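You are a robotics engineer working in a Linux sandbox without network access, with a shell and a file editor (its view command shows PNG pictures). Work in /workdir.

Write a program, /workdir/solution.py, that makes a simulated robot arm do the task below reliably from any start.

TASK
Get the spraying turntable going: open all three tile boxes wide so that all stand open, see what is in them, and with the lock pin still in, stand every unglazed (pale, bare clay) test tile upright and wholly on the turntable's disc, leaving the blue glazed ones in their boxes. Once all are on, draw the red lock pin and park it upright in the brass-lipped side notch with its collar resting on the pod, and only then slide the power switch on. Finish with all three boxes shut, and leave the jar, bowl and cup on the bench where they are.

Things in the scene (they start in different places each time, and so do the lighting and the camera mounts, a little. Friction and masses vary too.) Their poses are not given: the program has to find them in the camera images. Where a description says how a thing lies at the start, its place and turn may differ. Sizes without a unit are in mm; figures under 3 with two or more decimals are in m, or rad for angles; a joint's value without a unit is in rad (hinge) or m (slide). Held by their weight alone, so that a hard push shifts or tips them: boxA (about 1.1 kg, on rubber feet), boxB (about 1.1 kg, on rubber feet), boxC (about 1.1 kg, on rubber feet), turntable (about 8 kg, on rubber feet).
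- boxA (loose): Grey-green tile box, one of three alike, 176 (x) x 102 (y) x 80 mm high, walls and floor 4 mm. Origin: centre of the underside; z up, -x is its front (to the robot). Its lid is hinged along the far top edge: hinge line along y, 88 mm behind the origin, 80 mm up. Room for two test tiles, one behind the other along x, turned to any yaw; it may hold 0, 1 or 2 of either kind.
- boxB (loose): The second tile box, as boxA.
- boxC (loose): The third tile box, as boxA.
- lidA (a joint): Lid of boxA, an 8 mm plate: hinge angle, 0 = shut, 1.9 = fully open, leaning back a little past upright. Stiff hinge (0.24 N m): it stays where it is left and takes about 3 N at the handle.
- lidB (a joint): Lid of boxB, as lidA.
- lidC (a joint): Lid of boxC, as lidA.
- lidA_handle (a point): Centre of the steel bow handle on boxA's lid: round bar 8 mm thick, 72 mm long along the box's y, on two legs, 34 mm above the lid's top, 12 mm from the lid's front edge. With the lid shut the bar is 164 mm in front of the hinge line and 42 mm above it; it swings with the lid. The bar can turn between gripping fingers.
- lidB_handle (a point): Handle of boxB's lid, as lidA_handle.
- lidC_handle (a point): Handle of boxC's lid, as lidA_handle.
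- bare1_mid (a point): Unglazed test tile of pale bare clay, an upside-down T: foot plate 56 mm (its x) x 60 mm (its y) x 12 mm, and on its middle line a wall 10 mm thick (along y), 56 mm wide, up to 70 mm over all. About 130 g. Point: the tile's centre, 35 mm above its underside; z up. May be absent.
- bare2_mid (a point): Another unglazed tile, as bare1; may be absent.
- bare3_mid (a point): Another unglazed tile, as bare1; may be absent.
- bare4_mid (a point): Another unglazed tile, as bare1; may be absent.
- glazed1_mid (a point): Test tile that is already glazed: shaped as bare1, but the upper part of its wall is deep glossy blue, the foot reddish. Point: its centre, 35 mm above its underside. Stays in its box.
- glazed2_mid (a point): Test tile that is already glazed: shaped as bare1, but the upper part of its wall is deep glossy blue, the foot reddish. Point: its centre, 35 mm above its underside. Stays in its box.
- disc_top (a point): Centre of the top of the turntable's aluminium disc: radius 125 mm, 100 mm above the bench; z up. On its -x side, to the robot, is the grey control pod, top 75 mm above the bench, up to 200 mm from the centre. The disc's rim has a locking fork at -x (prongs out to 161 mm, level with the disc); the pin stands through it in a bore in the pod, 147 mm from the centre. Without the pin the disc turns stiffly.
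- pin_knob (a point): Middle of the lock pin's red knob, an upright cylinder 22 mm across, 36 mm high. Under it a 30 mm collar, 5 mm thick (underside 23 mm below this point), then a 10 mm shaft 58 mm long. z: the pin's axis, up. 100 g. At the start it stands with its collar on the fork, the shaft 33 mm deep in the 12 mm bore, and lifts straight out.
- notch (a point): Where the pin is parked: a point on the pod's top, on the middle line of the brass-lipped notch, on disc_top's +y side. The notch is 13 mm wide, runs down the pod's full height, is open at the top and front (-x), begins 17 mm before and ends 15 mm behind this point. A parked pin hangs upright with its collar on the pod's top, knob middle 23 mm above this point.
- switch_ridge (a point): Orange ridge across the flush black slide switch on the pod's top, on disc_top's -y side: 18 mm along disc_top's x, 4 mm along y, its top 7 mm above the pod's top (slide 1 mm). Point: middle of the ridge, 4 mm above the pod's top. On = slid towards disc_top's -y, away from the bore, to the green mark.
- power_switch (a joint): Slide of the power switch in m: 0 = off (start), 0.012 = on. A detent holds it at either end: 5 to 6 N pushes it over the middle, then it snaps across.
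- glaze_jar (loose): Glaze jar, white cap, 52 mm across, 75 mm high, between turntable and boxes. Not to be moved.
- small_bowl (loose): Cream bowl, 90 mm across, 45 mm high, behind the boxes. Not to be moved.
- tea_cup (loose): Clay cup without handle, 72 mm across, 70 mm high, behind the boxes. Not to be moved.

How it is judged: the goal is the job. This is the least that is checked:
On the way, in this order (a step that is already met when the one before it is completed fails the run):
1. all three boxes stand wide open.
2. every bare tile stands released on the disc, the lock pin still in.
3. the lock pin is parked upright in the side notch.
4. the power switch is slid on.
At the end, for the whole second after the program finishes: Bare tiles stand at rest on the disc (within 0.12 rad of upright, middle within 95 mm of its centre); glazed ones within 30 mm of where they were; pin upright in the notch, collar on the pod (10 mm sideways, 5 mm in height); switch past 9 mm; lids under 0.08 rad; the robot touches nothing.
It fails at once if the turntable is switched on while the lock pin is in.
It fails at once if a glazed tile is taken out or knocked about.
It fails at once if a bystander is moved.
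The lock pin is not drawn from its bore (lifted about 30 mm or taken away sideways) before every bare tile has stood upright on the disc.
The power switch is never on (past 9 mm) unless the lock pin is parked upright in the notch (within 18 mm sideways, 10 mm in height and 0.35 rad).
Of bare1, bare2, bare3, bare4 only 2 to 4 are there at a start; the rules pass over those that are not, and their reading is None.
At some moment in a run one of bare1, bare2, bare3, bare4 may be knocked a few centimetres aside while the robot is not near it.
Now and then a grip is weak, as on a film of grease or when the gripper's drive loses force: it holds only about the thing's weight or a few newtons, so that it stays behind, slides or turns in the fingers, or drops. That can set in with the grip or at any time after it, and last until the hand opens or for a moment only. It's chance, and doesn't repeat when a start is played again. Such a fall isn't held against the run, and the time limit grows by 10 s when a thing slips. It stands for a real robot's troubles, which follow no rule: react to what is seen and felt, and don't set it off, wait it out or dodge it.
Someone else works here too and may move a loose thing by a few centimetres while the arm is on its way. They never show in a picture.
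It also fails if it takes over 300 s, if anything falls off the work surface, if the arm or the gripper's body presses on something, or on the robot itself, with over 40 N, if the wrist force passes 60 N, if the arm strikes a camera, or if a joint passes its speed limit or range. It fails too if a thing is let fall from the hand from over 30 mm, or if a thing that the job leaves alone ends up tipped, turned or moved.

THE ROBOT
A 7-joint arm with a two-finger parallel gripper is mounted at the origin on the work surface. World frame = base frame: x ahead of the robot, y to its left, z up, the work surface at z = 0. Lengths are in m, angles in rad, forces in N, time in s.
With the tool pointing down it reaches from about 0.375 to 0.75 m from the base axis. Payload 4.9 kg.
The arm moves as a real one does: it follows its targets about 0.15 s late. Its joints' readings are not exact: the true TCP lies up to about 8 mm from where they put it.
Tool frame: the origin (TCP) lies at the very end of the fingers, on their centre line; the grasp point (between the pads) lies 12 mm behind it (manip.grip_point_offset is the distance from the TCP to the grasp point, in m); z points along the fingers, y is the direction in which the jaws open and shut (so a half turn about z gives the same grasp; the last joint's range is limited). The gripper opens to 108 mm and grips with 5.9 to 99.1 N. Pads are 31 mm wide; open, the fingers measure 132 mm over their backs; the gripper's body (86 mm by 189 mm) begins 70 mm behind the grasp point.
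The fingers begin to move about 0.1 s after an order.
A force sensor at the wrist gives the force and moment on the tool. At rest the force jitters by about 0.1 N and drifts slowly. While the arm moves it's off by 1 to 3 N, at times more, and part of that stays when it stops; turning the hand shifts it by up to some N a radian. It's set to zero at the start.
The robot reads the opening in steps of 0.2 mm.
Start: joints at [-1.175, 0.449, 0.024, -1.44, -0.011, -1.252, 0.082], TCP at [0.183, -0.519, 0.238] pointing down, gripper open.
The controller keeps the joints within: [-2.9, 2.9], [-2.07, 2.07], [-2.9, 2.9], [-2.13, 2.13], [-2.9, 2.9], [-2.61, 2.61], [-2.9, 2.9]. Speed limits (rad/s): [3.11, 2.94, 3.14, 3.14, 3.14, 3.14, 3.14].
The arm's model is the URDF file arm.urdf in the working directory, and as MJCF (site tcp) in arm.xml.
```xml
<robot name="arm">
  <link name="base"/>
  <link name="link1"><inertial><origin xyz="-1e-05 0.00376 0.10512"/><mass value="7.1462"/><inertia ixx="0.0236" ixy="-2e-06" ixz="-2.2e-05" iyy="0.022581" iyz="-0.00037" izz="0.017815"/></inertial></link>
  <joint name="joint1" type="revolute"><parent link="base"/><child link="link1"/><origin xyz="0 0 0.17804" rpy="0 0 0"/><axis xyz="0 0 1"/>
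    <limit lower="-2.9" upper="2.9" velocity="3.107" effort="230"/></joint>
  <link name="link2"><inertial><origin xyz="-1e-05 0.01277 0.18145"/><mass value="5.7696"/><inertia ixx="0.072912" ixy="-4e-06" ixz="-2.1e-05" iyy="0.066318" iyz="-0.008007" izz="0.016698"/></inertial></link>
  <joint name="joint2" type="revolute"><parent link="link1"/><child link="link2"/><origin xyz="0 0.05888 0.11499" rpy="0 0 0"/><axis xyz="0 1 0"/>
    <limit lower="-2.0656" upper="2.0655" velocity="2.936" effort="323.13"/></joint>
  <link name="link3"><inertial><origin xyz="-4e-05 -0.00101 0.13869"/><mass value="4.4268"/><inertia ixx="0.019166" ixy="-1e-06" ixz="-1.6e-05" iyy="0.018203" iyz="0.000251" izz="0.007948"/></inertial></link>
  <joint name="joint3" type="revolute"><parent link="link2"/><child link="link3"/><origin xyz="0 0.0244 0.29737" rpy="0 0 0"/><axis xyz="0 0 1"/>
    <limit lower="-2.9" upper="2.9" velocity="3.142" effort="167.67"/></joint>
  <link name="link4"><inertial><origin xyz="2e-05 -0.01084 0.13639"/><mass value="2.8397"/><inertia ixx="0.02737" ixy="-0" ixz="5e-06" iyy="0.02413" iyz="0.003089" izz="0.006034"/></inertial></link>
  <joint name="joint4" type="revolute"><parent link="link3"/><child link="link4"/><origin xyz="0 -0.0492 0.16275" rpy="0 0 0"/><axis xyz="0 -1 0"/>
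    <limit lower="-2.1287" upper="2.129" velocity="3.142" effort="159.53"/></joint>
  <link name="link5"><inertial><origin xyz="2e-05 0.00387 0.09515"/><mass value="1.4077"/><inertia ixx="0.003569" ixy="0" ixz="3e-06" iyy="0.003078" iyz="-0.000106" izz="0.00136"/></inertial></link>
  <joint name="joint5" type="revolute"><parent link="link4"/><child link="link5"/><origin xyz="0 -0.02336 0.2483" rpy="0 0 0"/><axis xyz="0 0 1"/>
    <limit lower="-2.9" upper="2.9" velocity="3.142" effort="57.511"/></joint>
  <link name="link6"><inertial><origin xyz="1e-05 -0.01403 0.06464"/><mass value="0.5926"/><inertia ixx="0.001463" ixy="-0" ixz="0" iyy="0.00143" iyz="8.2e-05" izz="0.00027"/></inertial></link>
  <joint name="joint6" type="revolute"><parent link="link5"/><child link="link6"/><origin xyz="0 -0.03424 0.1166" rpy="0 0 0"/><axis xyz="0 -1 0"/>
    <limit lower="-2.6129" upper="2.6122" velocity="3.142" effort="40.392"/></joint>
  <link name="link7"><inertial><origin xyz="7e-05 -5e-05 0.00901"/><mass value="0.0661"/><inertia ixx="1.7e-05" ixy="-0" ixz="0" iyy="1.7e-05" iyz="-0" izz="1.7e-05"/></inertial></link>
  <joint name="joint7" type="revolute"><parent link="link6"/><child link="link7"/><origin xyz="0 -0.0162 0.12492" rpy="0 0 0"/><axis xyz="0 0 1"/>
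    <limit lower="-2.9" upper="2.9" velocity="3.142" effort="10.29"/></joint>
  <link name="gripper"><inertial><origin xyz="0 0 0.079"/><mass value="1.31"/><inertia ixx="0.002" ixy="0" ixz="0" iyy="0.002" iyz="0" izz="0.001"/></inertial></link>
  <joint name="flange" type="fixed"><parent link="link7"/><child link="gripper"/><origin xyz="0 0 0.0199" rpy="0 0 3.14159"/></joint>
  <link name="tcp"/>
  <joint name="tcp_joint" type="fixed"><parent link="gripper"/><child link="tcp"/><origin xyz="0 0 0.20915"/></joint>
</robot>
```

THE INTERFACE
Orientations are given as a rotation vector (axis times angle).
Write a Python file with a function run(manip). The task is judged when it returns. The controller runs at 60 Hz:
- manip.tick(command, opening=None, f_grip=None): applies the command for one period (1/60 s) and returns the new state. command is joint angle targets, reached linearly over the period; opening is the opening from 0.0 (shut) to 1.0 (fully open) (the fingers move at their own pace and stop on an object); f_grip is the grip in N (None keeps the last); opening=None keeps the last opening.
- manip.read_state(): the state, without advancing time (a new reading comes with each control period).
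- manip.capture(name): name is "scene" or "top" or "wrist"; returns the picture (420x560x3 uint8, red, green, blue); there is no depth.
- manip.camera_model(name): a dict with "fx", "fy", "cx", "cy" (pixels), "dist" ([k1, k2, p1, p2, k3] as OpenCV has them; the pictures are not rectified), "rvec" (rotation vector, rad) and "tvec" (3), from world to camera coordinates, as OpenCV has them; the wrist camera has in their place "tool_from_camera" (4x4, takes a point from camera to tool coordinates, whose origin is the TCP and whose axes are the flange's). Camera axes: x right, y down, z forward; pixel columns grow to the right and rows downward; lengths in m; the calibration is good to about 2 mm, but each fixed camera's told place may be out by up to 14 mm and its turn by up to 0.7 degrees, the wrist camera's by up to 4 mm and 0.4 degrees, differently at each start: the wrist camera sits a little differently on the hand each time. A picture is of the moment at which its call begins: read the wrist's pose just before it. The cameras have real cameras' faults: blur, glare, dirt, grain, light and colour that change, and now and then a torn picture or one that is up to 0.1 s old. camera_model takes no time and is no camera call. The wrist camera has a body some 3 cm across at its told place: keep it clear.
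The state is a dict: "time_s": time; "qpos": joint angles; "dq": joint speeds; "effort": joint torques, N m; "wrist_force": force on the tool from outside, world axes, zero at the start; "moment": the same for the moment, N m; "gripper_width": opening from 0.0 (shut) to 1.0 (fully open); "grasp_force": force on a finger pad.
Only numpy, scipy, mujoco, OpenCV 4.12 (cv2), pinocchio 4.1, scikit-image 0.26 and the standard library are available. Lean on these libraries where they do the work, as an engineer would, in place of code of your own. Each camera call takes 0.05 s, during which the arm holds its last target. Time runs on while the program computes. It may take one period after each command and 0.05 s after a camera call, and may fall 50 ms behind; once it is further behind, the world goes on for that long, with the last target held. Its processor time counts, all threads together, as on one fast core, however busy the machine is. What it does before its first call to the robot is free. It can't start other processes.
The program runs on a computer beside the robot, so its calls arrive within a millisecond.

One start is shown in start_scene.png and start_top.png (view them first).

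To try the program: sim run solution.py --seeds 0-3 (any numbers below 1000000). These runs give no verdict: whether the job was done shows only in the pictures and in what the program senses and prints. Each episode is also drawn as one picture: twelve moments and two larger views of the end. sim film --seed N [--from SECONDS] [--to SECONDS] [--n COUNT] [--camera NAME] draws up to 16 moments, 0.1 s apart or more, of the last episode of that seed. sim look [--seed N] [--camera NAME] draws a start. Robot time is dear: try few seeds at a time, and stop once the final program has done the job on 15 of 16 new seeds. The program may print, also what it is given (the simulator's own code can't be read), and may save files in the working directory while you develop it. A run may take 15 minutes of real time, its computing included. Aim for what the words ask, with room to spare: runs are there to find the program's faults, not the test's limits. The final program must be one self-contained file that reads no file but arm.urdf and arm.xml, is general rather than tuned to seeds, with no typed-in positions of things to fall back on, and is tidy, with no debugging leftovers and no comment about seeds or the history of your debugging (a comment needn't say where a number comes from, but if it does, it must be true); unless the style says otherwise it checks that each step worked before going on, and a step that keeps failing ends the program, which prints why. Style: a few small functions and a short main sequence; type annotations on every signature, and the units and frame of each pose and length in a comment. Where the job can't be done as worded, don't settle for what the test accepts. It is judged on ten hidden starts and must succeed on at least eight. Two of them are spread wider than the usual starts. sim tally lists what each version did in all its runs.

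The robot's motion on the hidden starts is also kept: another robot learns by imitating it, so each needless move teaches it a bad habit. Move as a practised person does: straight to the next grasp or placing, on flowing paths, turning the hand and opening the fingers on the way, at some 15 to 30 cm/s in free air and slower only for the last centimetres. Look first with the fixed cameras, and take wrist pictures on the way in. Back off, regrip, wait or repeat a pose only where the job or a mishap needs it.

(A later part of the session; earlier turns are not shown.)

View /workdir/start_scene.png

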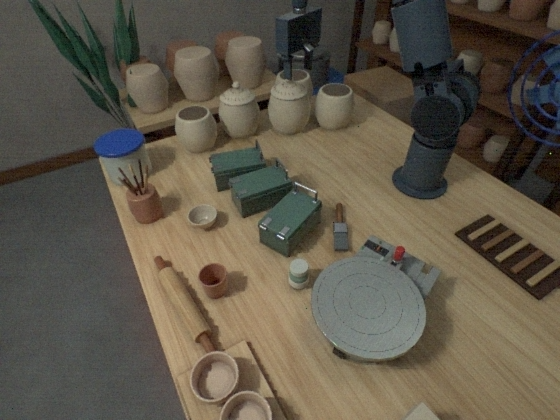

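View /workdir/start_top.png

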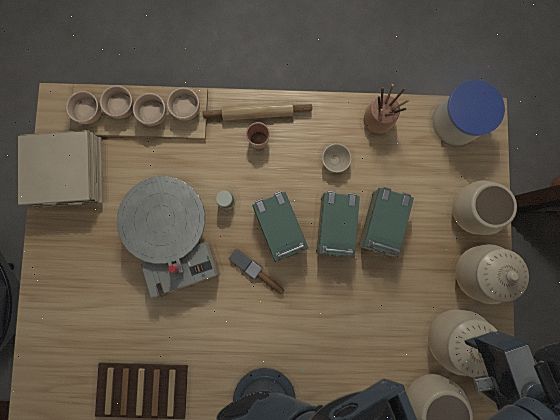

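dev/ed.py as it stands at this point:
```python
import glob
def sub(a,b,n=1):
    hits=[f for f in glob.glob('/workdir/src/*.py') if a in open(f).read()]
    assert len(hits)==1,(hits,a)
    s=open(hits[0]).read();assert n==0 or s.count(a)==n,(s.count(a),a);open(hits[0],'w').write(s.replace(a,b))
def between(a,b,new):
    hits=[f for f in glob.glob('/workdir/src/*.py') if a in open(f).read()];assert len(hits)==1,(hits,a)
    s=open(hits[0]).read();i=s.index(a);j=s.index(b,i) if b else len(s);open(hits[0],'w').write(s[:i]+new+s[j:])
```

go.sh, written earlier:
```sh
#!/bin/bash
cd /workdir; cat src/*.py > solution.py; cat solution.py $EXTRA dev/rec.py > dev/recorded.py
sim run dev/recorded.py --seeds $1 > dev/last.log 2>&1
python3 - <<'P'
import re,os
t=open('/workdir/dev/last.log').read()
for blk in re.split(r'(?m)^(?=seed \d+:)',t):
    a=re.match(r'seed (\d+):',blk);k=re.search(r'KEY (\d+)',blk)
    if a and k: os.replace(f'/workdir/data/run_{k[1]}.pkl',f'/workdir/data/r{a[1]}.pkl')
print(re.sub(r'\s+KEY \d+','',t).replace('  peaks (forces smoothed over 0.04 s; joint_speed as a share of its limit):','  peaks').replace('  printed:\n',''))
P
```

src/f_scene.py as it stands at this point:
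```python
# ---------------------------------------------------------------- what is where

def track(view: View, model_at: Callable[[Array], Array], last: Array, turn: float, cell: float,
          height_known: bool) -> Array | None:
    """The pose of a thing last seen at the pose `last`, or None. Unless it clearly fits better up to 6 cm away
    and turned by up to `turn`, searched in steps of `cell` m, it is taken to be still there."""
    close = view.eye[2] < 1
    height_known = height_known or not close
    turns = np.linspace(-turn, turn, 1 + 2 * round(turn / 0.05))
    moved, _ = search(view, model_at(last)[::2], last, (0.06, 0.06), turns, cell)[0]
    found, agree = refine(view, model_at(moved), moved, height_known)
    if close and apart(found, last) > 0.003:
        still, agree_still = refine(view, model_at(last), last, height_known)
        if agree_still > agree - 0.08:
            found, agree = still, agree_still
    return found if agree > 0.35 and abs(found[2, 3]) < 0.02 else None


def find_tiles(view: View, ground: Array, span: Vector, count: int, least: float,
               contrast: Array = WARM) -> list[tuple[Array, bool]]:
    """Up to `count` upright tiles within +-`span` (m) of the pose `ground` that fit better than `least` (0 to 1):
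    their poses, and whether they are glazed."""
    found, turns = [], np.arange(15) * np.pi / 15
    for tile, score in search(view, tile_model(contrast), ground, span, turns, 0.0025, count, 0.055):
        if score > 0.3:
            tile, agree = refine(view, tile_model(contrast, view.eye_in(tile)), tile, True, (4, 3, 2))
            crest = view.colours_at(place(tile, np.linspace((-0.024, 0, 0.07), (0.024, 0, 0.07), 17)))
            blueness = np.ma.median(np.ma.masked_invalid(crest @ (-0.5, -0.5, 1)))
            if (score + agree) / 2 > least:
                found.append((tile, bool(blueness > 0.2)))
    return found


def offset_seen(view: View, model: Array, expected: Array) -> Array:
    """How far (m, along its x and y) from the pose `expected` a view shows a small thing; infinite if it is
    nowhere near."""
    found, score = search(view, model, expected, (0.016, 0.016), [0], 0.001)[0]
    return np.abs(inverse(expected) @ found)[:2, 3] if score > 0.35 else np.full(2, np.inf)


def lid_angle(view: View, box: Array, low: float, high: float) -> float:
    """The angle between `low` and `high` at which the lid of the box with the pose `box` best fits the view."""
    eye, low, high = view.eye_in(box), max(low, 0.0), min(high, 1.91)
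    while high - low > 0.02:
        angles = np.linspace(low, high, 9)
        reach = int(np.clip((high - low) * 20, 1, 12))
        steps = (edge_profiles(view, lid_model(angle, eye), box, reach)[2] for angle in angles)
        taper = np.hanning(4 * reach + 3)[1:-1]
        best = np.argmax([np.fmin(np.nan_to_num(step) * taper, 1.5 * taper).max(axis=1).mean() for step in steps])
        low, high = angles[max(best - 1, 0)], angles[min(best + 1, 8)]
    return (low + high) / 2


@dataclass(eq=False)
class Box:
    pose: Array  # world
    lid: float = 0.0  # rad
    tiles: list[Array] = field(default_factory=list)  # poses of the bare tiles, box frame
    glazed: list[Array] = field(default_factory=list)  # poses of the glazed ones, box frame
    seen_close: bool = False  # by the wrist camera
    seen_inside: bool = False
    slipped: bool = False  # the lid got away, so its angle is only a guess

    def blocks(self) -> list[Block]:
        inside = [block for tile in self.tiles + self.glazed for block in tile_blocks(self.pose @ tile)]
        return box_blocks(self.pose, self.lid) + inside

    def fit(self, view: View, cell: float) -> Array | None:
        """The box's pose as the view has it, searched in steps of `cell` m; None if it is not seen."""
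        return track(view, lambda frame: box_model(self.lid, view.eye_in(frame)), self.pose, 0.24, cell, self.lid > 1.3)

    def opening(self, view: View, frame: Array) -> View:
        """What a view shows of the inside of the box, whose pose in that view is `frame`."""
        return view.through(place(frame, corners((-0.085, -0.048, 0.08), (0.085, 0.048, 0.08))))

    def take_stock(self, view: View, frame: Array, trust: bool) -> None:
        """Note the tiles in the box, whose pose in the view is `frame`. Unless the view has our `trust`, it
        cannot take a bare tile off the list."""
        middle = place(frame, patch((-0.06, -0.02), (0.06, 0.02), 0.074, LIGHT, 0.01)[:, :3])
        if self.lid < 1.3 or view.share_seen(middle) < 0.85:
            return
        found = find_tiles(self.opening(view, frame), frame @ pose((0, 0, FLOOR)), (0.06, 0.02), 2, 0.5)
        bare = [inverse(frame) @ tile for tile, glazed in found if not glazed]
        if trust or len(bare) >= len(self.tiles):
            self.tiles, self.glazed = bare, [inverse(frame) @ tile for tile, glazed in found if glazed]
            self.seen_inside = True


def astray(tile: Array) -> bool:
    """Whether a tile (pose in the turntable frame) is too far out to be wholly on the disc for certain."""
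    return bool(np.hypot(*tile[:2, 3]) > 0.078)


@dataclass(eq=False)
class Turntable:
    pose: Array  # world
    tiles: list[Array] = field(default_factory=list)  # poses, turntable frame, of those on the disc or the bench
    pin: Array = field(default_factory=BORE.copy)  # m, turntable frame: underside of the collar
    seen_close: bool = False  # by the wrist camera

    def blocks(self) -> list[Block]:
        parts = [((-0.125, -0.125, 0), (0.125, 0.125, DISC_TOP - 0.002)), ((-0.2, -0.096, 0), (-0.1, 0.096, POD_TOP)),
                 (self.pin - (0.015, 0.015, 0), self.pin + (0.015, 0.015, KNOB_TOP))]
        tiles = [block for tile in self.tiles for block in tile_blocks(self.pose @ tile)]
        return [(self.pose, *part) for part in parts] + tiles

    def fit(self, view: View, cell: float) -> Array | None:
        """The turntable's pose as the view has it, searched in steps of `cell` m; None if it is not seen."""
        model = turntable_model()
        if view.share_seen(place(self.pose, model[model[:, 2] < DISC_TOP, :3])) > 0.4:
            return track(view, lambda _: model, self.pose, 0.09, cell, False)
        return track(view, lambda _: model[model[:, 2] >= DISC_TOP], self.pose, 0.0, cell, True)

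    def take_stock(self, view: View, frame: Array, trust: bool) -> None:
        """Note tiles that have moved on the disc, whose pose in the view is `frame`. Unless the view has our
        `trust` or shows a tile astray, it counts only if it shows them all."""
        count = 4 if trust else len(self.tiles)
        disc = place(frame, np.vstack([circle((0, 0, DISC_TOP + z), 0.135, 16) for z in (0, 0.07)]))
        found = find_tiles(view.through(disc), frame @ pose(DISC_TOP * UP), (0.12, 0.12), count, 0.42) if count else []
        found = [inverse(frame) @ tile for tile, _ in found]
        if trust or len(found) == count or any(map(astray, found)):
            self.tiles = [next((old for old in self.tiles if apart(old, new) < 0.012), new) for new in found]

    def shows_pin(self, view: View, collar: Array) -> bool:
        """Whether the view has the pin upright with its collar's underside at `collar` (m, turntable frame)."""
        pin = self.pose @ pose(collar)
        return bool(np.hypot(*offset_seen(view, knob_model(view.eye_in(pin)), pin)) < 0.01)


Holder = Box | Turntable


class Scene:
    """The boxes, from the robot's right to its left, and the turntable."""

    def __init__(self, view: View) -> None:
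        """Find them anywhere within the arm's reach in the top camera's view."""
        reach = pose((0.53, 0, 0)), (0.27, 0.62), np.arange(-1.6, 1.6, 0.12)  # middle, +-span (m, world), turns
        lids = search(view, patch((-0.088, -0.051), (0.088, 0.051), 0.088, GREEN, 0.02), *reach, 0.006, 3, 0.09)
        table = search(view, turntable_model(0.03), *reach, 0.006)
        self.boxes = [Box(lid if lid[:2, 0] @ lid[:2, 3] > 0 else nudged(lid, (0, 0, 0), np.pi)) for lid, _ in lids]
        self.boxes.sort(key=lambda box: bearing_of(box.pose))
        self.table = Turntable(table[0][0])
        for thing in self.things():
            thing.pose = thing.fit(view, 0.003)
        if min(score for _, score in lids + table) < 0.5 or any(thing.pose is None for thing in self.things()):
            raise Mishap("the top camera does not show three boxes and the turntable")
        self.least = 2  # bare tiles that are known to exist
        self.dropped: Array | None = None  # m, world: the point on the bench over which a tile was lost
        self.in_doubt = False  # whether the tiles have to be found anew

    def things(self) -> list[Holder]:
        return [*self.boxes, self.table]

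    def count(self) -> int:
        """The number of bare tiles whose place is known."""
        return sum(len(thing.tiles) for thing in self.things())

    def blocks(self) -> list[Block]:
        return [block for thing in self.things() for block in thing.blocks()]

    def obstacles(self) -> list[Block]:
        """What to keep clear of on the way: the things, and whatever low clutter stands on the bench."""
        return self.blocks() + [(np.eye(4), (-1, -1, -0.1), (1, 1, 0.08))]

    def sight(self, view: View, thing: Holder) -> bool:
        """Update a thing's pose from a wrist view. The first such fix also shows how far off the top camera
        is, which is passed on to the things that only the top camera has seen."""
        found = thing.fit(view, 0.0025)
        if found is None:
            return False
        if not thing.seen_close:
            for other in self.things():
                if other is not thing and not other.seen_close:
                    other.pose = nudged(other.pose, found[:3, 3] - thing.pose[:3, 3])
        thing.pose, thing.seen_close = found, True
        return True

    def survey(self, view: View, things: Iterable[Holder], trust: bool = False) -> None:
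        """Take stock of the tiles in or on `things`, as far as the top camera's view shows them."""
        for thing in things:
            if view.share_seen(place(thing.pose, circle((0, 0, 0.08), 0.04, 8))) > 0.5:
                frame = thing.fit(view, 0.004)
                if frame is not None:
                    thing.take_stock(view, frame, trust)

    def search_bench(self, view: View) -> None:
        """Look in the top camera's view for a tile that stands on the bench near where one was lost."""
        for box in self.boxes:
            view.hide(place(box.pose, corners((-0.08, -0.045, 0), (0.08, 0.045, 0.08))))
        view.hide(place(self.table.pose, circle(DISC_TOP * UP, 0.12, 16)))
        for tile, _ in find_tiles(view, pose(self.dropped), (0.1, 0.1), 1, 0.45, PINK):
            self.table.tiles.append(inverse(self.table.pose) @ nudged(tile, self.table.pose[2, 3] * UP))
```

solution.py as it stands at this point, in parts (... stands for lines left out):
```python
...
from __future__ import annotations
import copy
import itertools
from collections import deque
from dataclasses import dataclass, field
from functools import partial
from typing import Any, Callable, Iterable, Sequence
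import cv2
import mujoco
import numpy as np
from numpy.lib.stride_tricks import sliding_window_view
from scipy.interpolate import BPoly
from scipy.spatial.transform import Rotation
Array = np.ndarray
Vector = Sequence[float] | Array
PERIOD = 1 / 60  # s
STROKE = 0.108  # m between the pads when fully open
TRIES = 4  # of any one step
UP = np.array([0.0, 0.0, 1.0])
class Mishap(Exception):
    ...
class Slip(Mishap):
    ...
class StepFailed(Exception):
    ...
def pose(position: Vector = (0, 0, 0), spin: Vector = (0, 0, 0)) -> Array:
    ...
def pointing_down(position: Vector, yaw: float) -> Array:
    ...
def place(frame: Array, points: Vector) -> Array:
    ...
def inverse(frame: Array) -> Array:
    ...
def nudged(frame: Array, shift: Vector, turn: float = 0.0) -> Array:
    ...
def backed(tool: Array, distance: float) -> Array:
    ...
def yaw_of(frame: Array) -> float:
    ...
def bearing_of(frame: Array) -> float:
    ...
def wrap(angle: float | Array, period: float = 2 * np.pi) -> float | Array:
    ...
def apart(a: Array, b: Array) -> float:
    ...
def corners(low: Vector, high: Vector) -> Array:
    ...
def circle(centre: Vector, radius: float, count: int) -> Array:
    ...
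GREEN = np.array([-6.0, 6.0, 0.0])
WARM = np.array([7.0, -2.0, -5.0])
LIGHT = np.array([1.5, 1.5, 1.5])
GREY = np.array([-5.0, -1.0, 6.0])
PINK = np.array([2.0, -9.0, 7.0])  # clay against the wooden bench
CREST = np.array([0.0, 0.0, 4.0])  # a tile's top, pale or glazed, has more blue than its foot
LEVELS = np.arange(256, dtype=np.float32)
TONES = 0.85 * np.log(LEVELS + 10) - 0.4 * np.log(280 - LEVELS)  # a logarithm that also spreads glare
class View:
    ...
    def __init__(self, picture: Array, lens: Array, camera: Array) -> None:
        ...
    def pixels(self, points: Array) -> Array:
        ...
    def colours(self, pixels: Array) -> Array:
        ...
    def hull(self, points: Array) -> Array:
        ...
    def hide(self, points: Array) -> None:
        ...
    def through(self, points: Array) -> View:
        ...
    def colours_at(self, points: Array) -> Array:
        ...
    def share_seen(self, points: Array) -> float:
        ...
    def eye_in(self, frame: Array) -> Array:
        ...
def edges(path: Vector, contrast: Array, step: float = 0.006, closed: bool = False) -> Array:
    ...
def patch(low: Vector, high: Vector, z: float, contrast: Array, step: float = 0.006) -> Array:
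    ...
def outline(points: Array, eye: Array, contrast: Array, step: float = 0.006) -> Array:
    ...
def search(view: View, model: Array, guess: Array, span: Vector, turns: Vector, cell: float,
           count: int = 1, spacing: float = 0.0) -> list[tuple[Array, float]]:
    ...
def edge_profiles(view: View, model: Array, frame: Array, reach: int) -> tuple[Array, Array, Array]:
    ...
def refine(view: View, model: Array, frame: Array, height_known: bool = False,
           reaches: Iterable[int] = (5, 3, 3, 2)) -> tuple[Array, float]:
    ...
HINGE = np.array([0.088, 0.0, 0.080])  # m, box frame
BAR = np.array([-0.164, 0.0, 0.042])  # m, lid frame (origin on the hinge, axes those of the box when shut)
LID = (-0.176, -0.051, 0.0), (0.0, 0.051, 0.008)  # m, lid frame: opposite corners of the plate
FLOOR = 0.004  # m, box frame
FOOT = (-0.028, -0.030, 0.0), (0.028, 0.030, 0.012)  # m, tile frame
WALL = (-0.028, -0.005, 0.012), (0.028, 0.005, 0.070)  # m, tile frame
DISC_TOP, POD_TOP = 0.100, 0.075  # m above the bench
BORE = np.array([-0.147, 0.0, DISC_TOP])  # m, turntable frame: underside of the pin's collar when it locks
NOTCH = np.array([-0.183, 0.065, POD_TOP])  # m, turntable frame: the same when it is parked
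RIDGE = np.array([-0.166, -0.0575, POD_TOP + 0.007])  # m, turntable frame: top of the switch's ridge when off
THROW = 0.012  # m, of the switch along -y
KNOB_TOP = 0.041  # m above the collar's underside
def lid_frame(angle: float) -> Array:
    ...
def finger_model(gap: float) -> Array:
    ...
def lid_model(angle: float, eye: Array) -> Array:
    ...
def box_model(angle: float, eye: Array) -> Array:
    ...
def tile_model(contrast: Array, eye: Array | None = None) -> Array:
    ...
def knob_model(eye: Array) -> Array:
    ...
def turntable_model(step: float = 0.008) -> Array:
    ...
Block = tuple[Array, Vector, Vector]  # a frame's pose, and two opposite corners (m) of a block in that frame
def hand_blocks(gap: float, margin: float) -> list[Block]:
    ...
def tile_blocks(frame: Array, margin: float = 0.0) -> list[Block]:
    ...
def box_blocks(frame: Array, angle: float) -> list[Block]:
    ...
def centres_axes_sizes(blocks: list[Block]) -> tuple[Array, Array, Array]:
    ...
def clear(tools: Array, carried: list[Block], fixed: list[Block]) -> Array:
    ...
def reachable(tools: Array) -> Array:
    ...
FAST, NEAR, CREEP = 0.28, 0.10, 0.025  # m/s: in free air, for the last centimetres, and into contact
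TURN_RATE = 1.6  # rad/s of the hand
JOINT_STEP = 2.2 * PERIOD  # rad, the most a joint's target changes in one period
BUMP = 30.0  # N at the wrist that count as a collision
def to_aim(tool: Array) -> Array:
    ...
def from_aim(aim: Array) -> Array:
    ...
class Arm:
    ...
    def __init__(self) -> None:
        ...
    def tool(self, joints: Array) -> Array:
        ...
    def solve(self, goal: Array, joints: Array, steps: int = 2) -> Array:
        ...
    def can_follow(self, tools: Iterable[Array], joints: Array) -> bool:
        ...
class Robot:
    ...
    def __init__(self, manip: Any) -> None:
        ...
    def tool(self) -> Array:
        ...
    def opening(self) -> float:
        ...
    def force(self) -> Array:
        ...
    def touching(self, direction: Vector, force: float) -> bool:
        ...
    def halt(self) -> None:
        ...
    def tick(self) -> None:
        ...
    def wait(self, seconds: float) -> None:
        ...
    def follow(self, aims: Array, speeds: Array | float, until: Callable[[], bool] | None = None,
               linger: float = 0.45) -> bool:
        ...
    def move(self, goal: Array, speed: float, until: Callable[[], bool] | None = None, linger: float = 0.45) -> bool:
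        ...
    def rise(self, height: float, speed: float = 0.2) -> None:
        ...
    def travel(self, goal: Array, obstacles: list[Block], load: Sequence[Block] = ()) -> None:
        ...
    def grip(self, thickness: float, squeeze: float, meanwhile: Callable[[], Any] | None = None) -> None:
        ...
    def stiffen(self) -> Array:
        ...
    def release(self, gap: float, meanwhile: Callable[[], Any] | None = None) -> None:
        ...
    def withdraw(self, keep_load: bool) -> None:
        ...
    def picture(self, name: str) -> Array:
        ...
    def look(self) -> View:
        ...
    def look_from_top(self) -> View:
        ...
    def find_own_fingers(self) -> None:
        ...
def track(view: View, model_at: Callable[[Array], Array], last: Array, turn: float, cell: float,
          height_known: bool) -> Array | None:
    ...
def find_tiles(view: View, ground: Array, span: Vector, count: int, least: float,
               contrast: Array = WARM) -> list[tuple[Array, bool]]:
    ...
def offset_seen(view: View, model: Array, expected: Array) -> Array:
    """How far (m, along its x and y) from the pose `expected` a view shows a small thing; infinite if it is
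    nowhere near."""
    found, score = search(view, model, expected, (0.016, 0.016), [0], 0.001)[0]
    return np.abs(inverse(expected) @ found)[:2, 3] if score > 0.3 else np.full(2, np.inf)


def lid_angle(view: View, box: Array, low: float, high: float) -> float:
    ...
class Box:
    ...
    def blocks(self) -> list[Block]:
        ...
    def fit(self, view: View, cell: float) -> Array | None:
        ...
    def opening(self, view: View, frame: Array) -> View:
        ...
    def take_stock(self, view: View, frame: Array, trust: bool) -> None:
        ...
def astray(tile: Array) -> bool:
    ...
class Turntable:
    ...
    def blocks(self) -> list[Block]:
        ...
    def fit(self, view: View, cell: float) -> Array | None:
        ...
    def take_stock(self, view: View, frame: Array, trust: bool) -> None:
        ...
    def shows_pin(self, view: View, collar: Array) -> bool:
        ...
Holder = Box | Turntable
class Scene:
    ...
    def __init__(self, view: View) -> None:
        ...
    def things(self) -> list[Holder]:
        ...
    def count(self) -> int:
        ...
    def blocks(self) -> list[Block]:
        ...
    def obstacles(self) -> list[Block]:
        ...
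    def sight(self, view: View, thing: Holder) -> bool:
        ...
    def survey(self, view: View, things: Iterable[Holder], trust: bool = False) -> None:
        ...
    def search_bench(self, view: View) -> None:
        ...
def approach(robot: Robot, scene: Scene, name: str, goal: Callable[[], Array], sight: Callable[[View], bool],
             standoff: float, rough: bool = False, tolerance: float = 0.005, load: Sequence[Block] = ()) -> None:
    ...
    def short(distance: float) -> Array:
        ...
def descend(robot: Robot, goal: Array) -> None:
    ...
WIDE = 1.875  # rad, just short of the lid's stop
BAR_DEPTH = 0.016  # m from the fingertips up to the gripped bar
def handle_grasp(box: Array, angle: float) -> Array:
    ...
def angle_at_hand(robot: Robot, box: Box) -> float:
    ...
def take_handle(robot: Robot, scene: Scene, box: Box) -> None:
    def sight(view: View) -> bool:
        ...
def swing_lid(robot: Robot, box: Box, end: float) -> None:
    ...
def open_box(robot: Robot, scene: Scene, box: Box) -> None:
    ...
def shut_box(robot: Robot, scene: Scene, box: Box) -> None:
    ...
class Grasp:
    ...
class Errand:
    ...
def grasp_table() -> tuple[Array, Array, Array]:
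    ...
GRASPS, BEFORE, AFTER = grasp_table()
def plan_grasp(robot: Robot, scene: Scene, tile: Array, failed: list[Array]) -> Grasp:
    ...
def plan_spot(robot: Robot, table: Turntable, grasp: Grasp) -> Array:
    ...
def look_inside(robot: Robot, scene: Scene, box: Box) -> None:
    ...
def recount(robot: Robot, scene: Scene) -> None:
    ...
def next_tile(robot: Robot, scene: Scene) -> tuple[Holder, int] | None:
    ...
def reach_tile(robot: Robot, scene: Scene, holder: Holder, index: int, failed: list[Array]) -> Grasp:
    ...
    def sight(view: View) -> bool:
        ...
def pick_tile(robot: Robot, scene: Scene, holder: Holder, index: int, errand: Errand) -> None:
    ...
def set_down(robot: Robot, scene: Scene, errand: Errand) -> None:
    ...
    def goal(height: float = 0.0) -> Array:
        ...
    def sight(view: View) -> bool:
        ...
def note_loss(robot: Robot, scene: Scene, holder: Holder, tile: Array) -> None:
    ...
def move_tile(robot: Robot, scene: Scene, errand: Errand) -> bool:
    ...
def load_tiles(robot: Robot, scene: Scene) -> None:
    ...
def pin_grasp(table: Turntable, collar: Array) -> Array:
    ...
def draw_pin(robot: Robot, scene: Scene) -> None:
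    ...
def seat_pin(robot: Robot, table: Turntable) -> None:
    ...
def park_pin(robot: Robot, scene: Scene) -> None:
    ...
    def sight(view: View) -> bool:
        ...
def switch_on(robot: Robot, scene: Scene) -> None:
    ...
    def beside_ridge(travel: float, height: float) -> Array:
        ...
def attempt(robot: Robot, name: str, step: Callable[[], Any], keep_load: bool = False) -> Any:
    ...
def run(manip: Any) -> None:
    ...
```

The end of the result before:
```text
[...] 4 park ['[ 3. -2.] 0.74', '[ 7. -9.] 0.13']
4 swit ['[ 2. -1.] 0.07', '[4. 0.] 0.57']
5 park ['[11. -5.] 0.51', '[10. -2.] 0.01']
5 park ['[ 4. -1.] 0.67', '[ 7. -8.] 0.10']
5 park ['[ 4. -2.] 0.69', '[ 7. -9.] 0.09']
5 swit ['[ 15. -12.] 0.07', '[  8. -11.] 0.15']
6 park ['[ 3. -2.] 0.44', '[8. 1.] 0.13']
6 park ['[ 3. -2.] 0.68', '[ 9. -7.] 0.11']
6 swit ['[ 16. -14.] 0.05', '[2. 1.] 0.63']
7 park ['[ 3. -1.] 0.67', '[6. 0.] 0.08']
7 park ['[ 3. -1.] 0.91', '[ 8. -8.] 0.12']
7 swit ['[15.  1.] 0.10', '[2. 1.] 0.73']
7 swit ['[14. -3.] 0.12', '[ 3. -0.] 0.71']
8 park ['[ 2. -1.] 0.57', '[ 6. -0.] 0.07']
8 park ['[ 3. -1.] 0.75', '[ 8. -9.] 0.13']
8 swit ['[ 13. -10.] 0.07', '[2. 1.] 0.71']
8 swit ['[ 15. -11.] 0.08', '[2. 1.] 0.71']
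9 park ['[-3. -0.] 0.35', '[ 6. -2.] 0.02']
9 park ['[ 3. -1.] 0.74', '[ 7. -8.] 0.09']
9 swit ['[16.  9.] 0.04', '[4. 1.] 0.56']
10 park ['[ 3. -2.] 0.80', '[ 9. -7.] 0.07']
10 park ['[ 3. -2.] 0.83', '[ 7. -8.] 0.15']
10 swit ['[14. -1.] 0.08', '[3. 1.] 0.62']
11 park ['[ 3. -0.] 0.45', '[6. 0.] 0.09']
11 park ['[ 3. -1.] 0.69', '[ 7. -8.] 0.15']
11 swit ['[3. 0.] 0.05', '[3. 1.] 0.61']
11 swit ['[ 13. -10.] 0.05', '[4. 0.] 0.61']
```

```bash
cd /workdir/dev && python3 - <<'E'
from ed import *
sub('[:2, 3] if score > 0.35 else','[:2, 3] if score > 0.3 else')
E
cd .. && dev/go.sh 1,5,7,9 2>&1 | cut -c1-260
```

```text
seed 1: ran (79.48 s, 0.25 s of it while the program computed)
  peaks {'wrist_N': 15.89, 'joint_speed': 0.65}; upsets: ['bare2 knocked at 44.2 s']
    73.1 s, loading a tile: the wrist camera gives no steady fix on the tile
    75.6 s, loading a tile: a tile is missing; it may have fallen over
    76.7 s, loading a tile: a tile is missing; it may have fallen over
    77.9 s, loading a tile: a tile is missing; it may have fallen over
    Stopped, because a step keeps failing, loading a tile: a tile is missing; it may have fallen over.
seed 5: ran (67.05 s, 0.22 s of it while the program computed)
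  peaks {'wrist_N': 15.98, 'joint_speed': 0.63}; upsets: ['bare4 knocked at 61.9 s']
    Done: 2 tiles stand on the disc.
seed 7: ran (78.18 s, 0.24 s of it while the program computed)
  peaks {'wrist_N': 16.29, 'joint_speed': 0.6}; upsets: ['bare2 knocked at 33.3 s']
    Done: 4 tiles stand on the disc.
seed 9: ran (75.59 s, 0.39 s of it while the program computed)
  peaks {'wrist_N': 18.65, 'joint_speed': 0.5}; upsets: ['bare3 knocked at 43.2 s']
    69.3 s, loading a tile: the wrist camera gives no steady fix on the tile
    71.7 s, loading a tile: a tile is missing; it may have fallen over
    72.9 s, loading a tile: a tile is missing; it may have fallen over
    74.0 s, loading a tile: a tile is missing; it may have fallen over
    Stopped, because a step keeps failing, loading a tile: a tile is missing; it may have fallen over.
seed 1 drawn, picture: /workdir/pics/film_51_1.png
seed 5 drawn, picture: /workdir/pics/film_51_5.png
seed 7 drawn, picture: /workdir/pics/film_51_7.png
seed 9 drawn, picture: /workdir/pics/film_51_9.png
4 run
```

```bash
cd /workdir && python3 dev/show.py 9 ev 63 73 | cut -c1-170; python3 dev/show.py 1 ev 67 76 | cut -c1-170; python3 dev/show.py 5 ev 63 76; python3 - <<'E'
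import pickle
for s in 1,9:
    L=pickle.load(open(f'/workdir/data/r{s}.pkl','rb'));print([(i,p['name'],round(p['st']['time_s'],1)) for i,p in enumerate(L['pics'])][-16:])
E
```

```text
 63.24    pic27 wrist fit n=42 (544.5 310.2 3.8 37.0) score [0.24] agree 0.38
 63.24    pic27 wrist fit n=72 (450.1 362.9 103.8 35.8) score [0.58] agree 0.43
 63.24 find_tiles -> (0.6 -0.3 -0.0 -1.2)b [12 ms]
 64.71 plan_spot -> (-35.0 35.0 100.0 0.0) [3 ms]
 65.56    pic28 wrist fit n=42 (539.4 306.6 3.8 37.1) score [0.51] agree 0.37
 65.56    pic28 wrist fit n=42 (544.1 307.6 3.8 37.1) score [0.51] agree 0.43
 66.86    pic29 top fit n=114 (417.8 -300.8 1.4 -48.0) score [0.82] agree 0.96
 66.86    pic29 top fit n=114 (538.0 -158.6 1.3 -22.5) score [0.87] agree 0.93
 66.86    pic29 top fit n=114 (585.1 -0.2 1.8 -3.9) score [0.8] agree 0.88
 67.28 plan_grasp -> tile (604.0 404.2 103.8 -175.4) [0.0, 0.0, 0.0, 180.0, 32.0, 32.0] [3 ms]
 68.29    pic30 wrist fit n=42 (543.8 313.7 3.8 37.1) score [0.53] agree 0.68
 68.29    pic30 wrist fit n=42 (543.8 313.6 3.8 37.1) score [0.53] agree 0.73
 68.29    pic30 wrist fit n=72 (637.7 432.2 103.8 55.4) score [0.36] agree 0.15
 68.29 find_tiles ->  [8 ms]
 68.51    pic31 wrist fit n=42 (543.9 313.3 3.8 37.1) score [0.48] agree 0.62
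 68.51    pic31 wrist fit n=72 (639.0 431.9 103.8 56.8) score [0.34] agree 0.24
 68.51 find_tiles ->  [12 ms]
 68.67    pic32 wrist fit n=42 (544.2 312.7 3.8 37.1) score [0.43] agree 0.62
 68.67    pic32 wrist fit n=72 (639.5 431.1 103.8 54.0) score [0.34] agree 0.24
 68.67 find_tiles ->  [12 ms]
 68.84    pic33 wrist fit n=42 (544.2 313.4 3.8 37.1) score [0.43] agree 0.57
 68.84    pic33 wrist fit n=72 (640.0 431.2 103.8 51.6) score [0.34] agree 0.18
 68.84 find_tiles ->  [12 ms]
 69.01    pic34 wrist fit n=42 (544.3 312.7 3.8 37.2) score [0.43] agree 0.67
 69.01    pic34 wrist fit n=72 (628.2 436.4 103.8 91.4) score [0.38] agree 0.36
 69.01 find_tiles ->  [16 ms]
 69.17    pic35 wrist fit n=42 (544.6 312.3 3.8 37.2) score [0.43] agree 0.57
 69.17    pic35 wrist fit n=72 (628.4 436.5 103.8 91.9) score [0.35] agree 0.29
 69.17 find_tiles ->  [4 ms]
 69.33 MISHAP in pick_tile/approach: the wrist camera gives no steady fix on the tile
 69.33 MISHAP in pick_tile: the wrist camera gives no steady fix on the tile
 71.71    pic36 top fit n=114 (417.7 -300.5 1.4 -47.8) score [0.86] agree 0.96
 71.71    pic36 top fit n=114 (538.7 -158.8 1.3 -22.6) score [0.89] agree 0.99
 71.71    pic36 top fit n=114 (585.4 -0.3 1.8 -4.0) score [0.89] agree 0.96
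 71.71    pic36 top fit n=147 (563.6 309.6 3.8 36.2) score [0.6] agree 0.95
 71.71    pic36 top fit n=72 (513.7 314.4 103.8 34.9) score [0.75, 0.65, 0.31, 0.28] agree 0.92
 71.71    pic36 top fit n=72 (572.0 357.0 103.8 35.2) score [0.75, 0.65, 0.31, 0.28] agree 0.85
 71.71    pic36 top fit n=72 (627.1 405.8 103.8 -173.9) score [0.75, 0.65, 0.31, 0.28] agree 0.45
 71.71 find_tiles -> (-37.5 33.4 0.0 -1.4)b (34.8 33.2 -0.0 -1.1)b [52 ms]
 72.86    pic37 top fit n=114 (417.6 -300.0 1.4 -48.0) score [0.86] agree 0.94
 72.86    pic37 top fit n=114 (538.7 -159.1 1.3 -22.3) score [0.87] agree 0.96
 72.86    pic37 top fit n=114 (584.9 -0.1 1.8 -3.6) score [0.88] agree 0.96
 72.86    pic37 top fit n=147 (563.7 309.6 3.8 36.4) score [0.61] agree 0.94
 72.86    pic37 top fit n=72 (513.9 314.3 103.8 35.1) score [0.77, 0.69, 0.31, 0.29] agree 0.90
 72.86    pic37 top fit n=72 (571.9 356.6 103.8 35.5) score [0.77, 0.69, 0.31, 0.29] agree 0.82
 72.86    pic37 top fit n=72 (626.3 405.6 103.8 -175.2) score [0.77, 0.69, 0.31, 0.29] agree 0.47
 72.86 find_tiles -> (-37.3 33.4 -0.0 -1.2)b (34.4 33.0 -0.0 -0.9)b [68 ms]
 67.20    pic28 wrist fit n=42 (504.8 353.3 3.3 29.6) score [0.48] agree 0.59
 67.20    pic28 wrist fit n=42 (504.9 353.1 3.3 29.6) score [0.48] agree 0.59
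 67.20    pic28 wrist fit n=72 (492.5 456.7 103.3 28.7) score [0.5] agree 0.46
 67.20 find_tiles -> (5.8 -4.3 -0.0 -0.9)b [4 ms]
 68.67 plan_spot -> (35.0 35.0 100.0 0.0) [3 ms]
 69.52    pic29 wrist fit n=42 (505.8 351.3 3.3 29.7) score [0.76] agree 0.36
 70.80    pic30 top fit n=114 (495.2 -357.0 1.0 -36.8) score [0.88] agree 0.97
 70.80    pic30 top fit n=114 (554.2 -205.5 0.9 -20.3) score [0.86] agree 0.98
 70.80    pic30 top fit n=114 (583.3 -17.4 0.8 4.1) score [0.85] agree 0.99
 71.18 plan_grasp -> tile (548.9 493.1 103.3 70.8) [0.0, 0.0, 0.0, 0.0, 32.0, 32.0] [3 ms]
 72.12    pic31 wrist fit n=42 (509.5 351.4 3.3 29.7) score [0.38] agree 0.57
 72.12    pic31 wrist fit n=42 (509.5 351.4 3.3 29.7) score [0.38] agree 0.57
 72.12 find_tiles ->  [7 ms]
 72.32    pic32 wrist fit n=42 (509.7 351.7 3.3 29.8) score [0.29] agree 0.48
 72.32 find_tiles ->  [8 ms]
 72.48    pic33 wrist fit n=42 (510.1 351.9 3.3 29.8) score [0.24] agree 0.43
 72.48 find_tiles ->  [4 ms]
 72.65    pic34 wrist fit n=42 (509.8 351.9 3.3 29.8) score [0.24] agree 0.38
 72.65 find_tiles ->  [4 ms]
 72.82    pic35 wrist fit n=42 (510.1 351.8 3.3 29.8) score [0.22] agree 0.38
 72.82 find_tiles ->  [8 ms]
 72.98    pic36 wrist fit n=42 (510.1 351.8 3.3 29.8) score [0.2] agree 0.38
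 72.98 find_tiles ->  [8 ms]
 73.13 MISHAP in pick_tile/approach: the wrist camera gives no steady fix on the tile
 73.13 MISHAP in pick_tile: the wrist camera gives no steady fix on the tile
 75.58    pic37 top fit n=114 (495.6 -357.1 1.0 -36.8) score [0.85] agree 0.96
 75.58    pic37 top fit n=114 (554.2 -205.8 0.9 -20.4) score [0.82] agree 0.99
 75.58    pic37 top fit n=114 (583.1 -17.2 0.8 4.2) score [0.84] agree 0.98
 75.58    pic37 top fit n=42 (502.2 358.9 3.3 29.8) score [1.0] agree 1.00
 75.58    pic37 top fit n=72 (512.5 409.1 103.3 27.2) score [0.82, 0.8, 0.24, 0.24] agree 0.86
 75.58    pic37 top fit n=72 (454.2 370.8 103.3 117.4) score [0.82, 0.8, 0.24, 0.24] agree 0.92
 75.58 find_tiles -> (33.9 38.4 -0.0 -2.6)b (-35.8 34.1 -0.0 87.6)b [32 ms]
 65.08    pic26 top fit n=147 (504.4 389.1 2.9 37.2) score [0.89] agree 0.80
 65.08    pic26 top fit n=72 (529.5 403.8 102.9 35.8) score [0.7, 0.44, 0.29, 0.27] agree 0.78
 65.08    pic26 top fit n=72 (452.9 395.4 102.9 36.2) score [0.7, 0.44, 0.29, 0.27] agree 0.53
 65.08 find_tiles -> (28.8 -3.4 -0.0 -1.4)b (-37.3 36.2 -0.0 -1.1)b [36 ms]
[(26, 'wrist', 59.1), (27, 'top', 63.9), (28, 'wrist', 67.2), (29, 'wrist', 69.5), (30, 'top', 70.8), (31, 'wrist', 72.1), (32, 'wrist', 72.3), (33, 'wrist', 72.5), (34, 'wrist', 72.7), (35, 'wrist', 72.8), (36, 'wrist', 73.0), (37, 'top', 75.6), (38, 'top', 76.7), (39, 'top', 77.9), (40, 'top', 77.9), (41, 'scene', 78.0)]
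[(25, 'wrist', 55.8), (26, 'top', 60.5), (27, 'wrist', 63.2), (28, 'wrist', 65.6), (29, 'top', 66.9), (30, 'wrist', 68.3), (31, 'wrist', 68.5), (32, 'wrist', 68.7), (33, 'wrist', 68.8), (34, 'wrist', 69.0), (35, 'wrist', 69.2), (36, 'top', 71.7), (37, 'top', 72.9), (38, 'top', 74.0), (39, 'top', 74.1), (40, 'scene', 74.1)]
```

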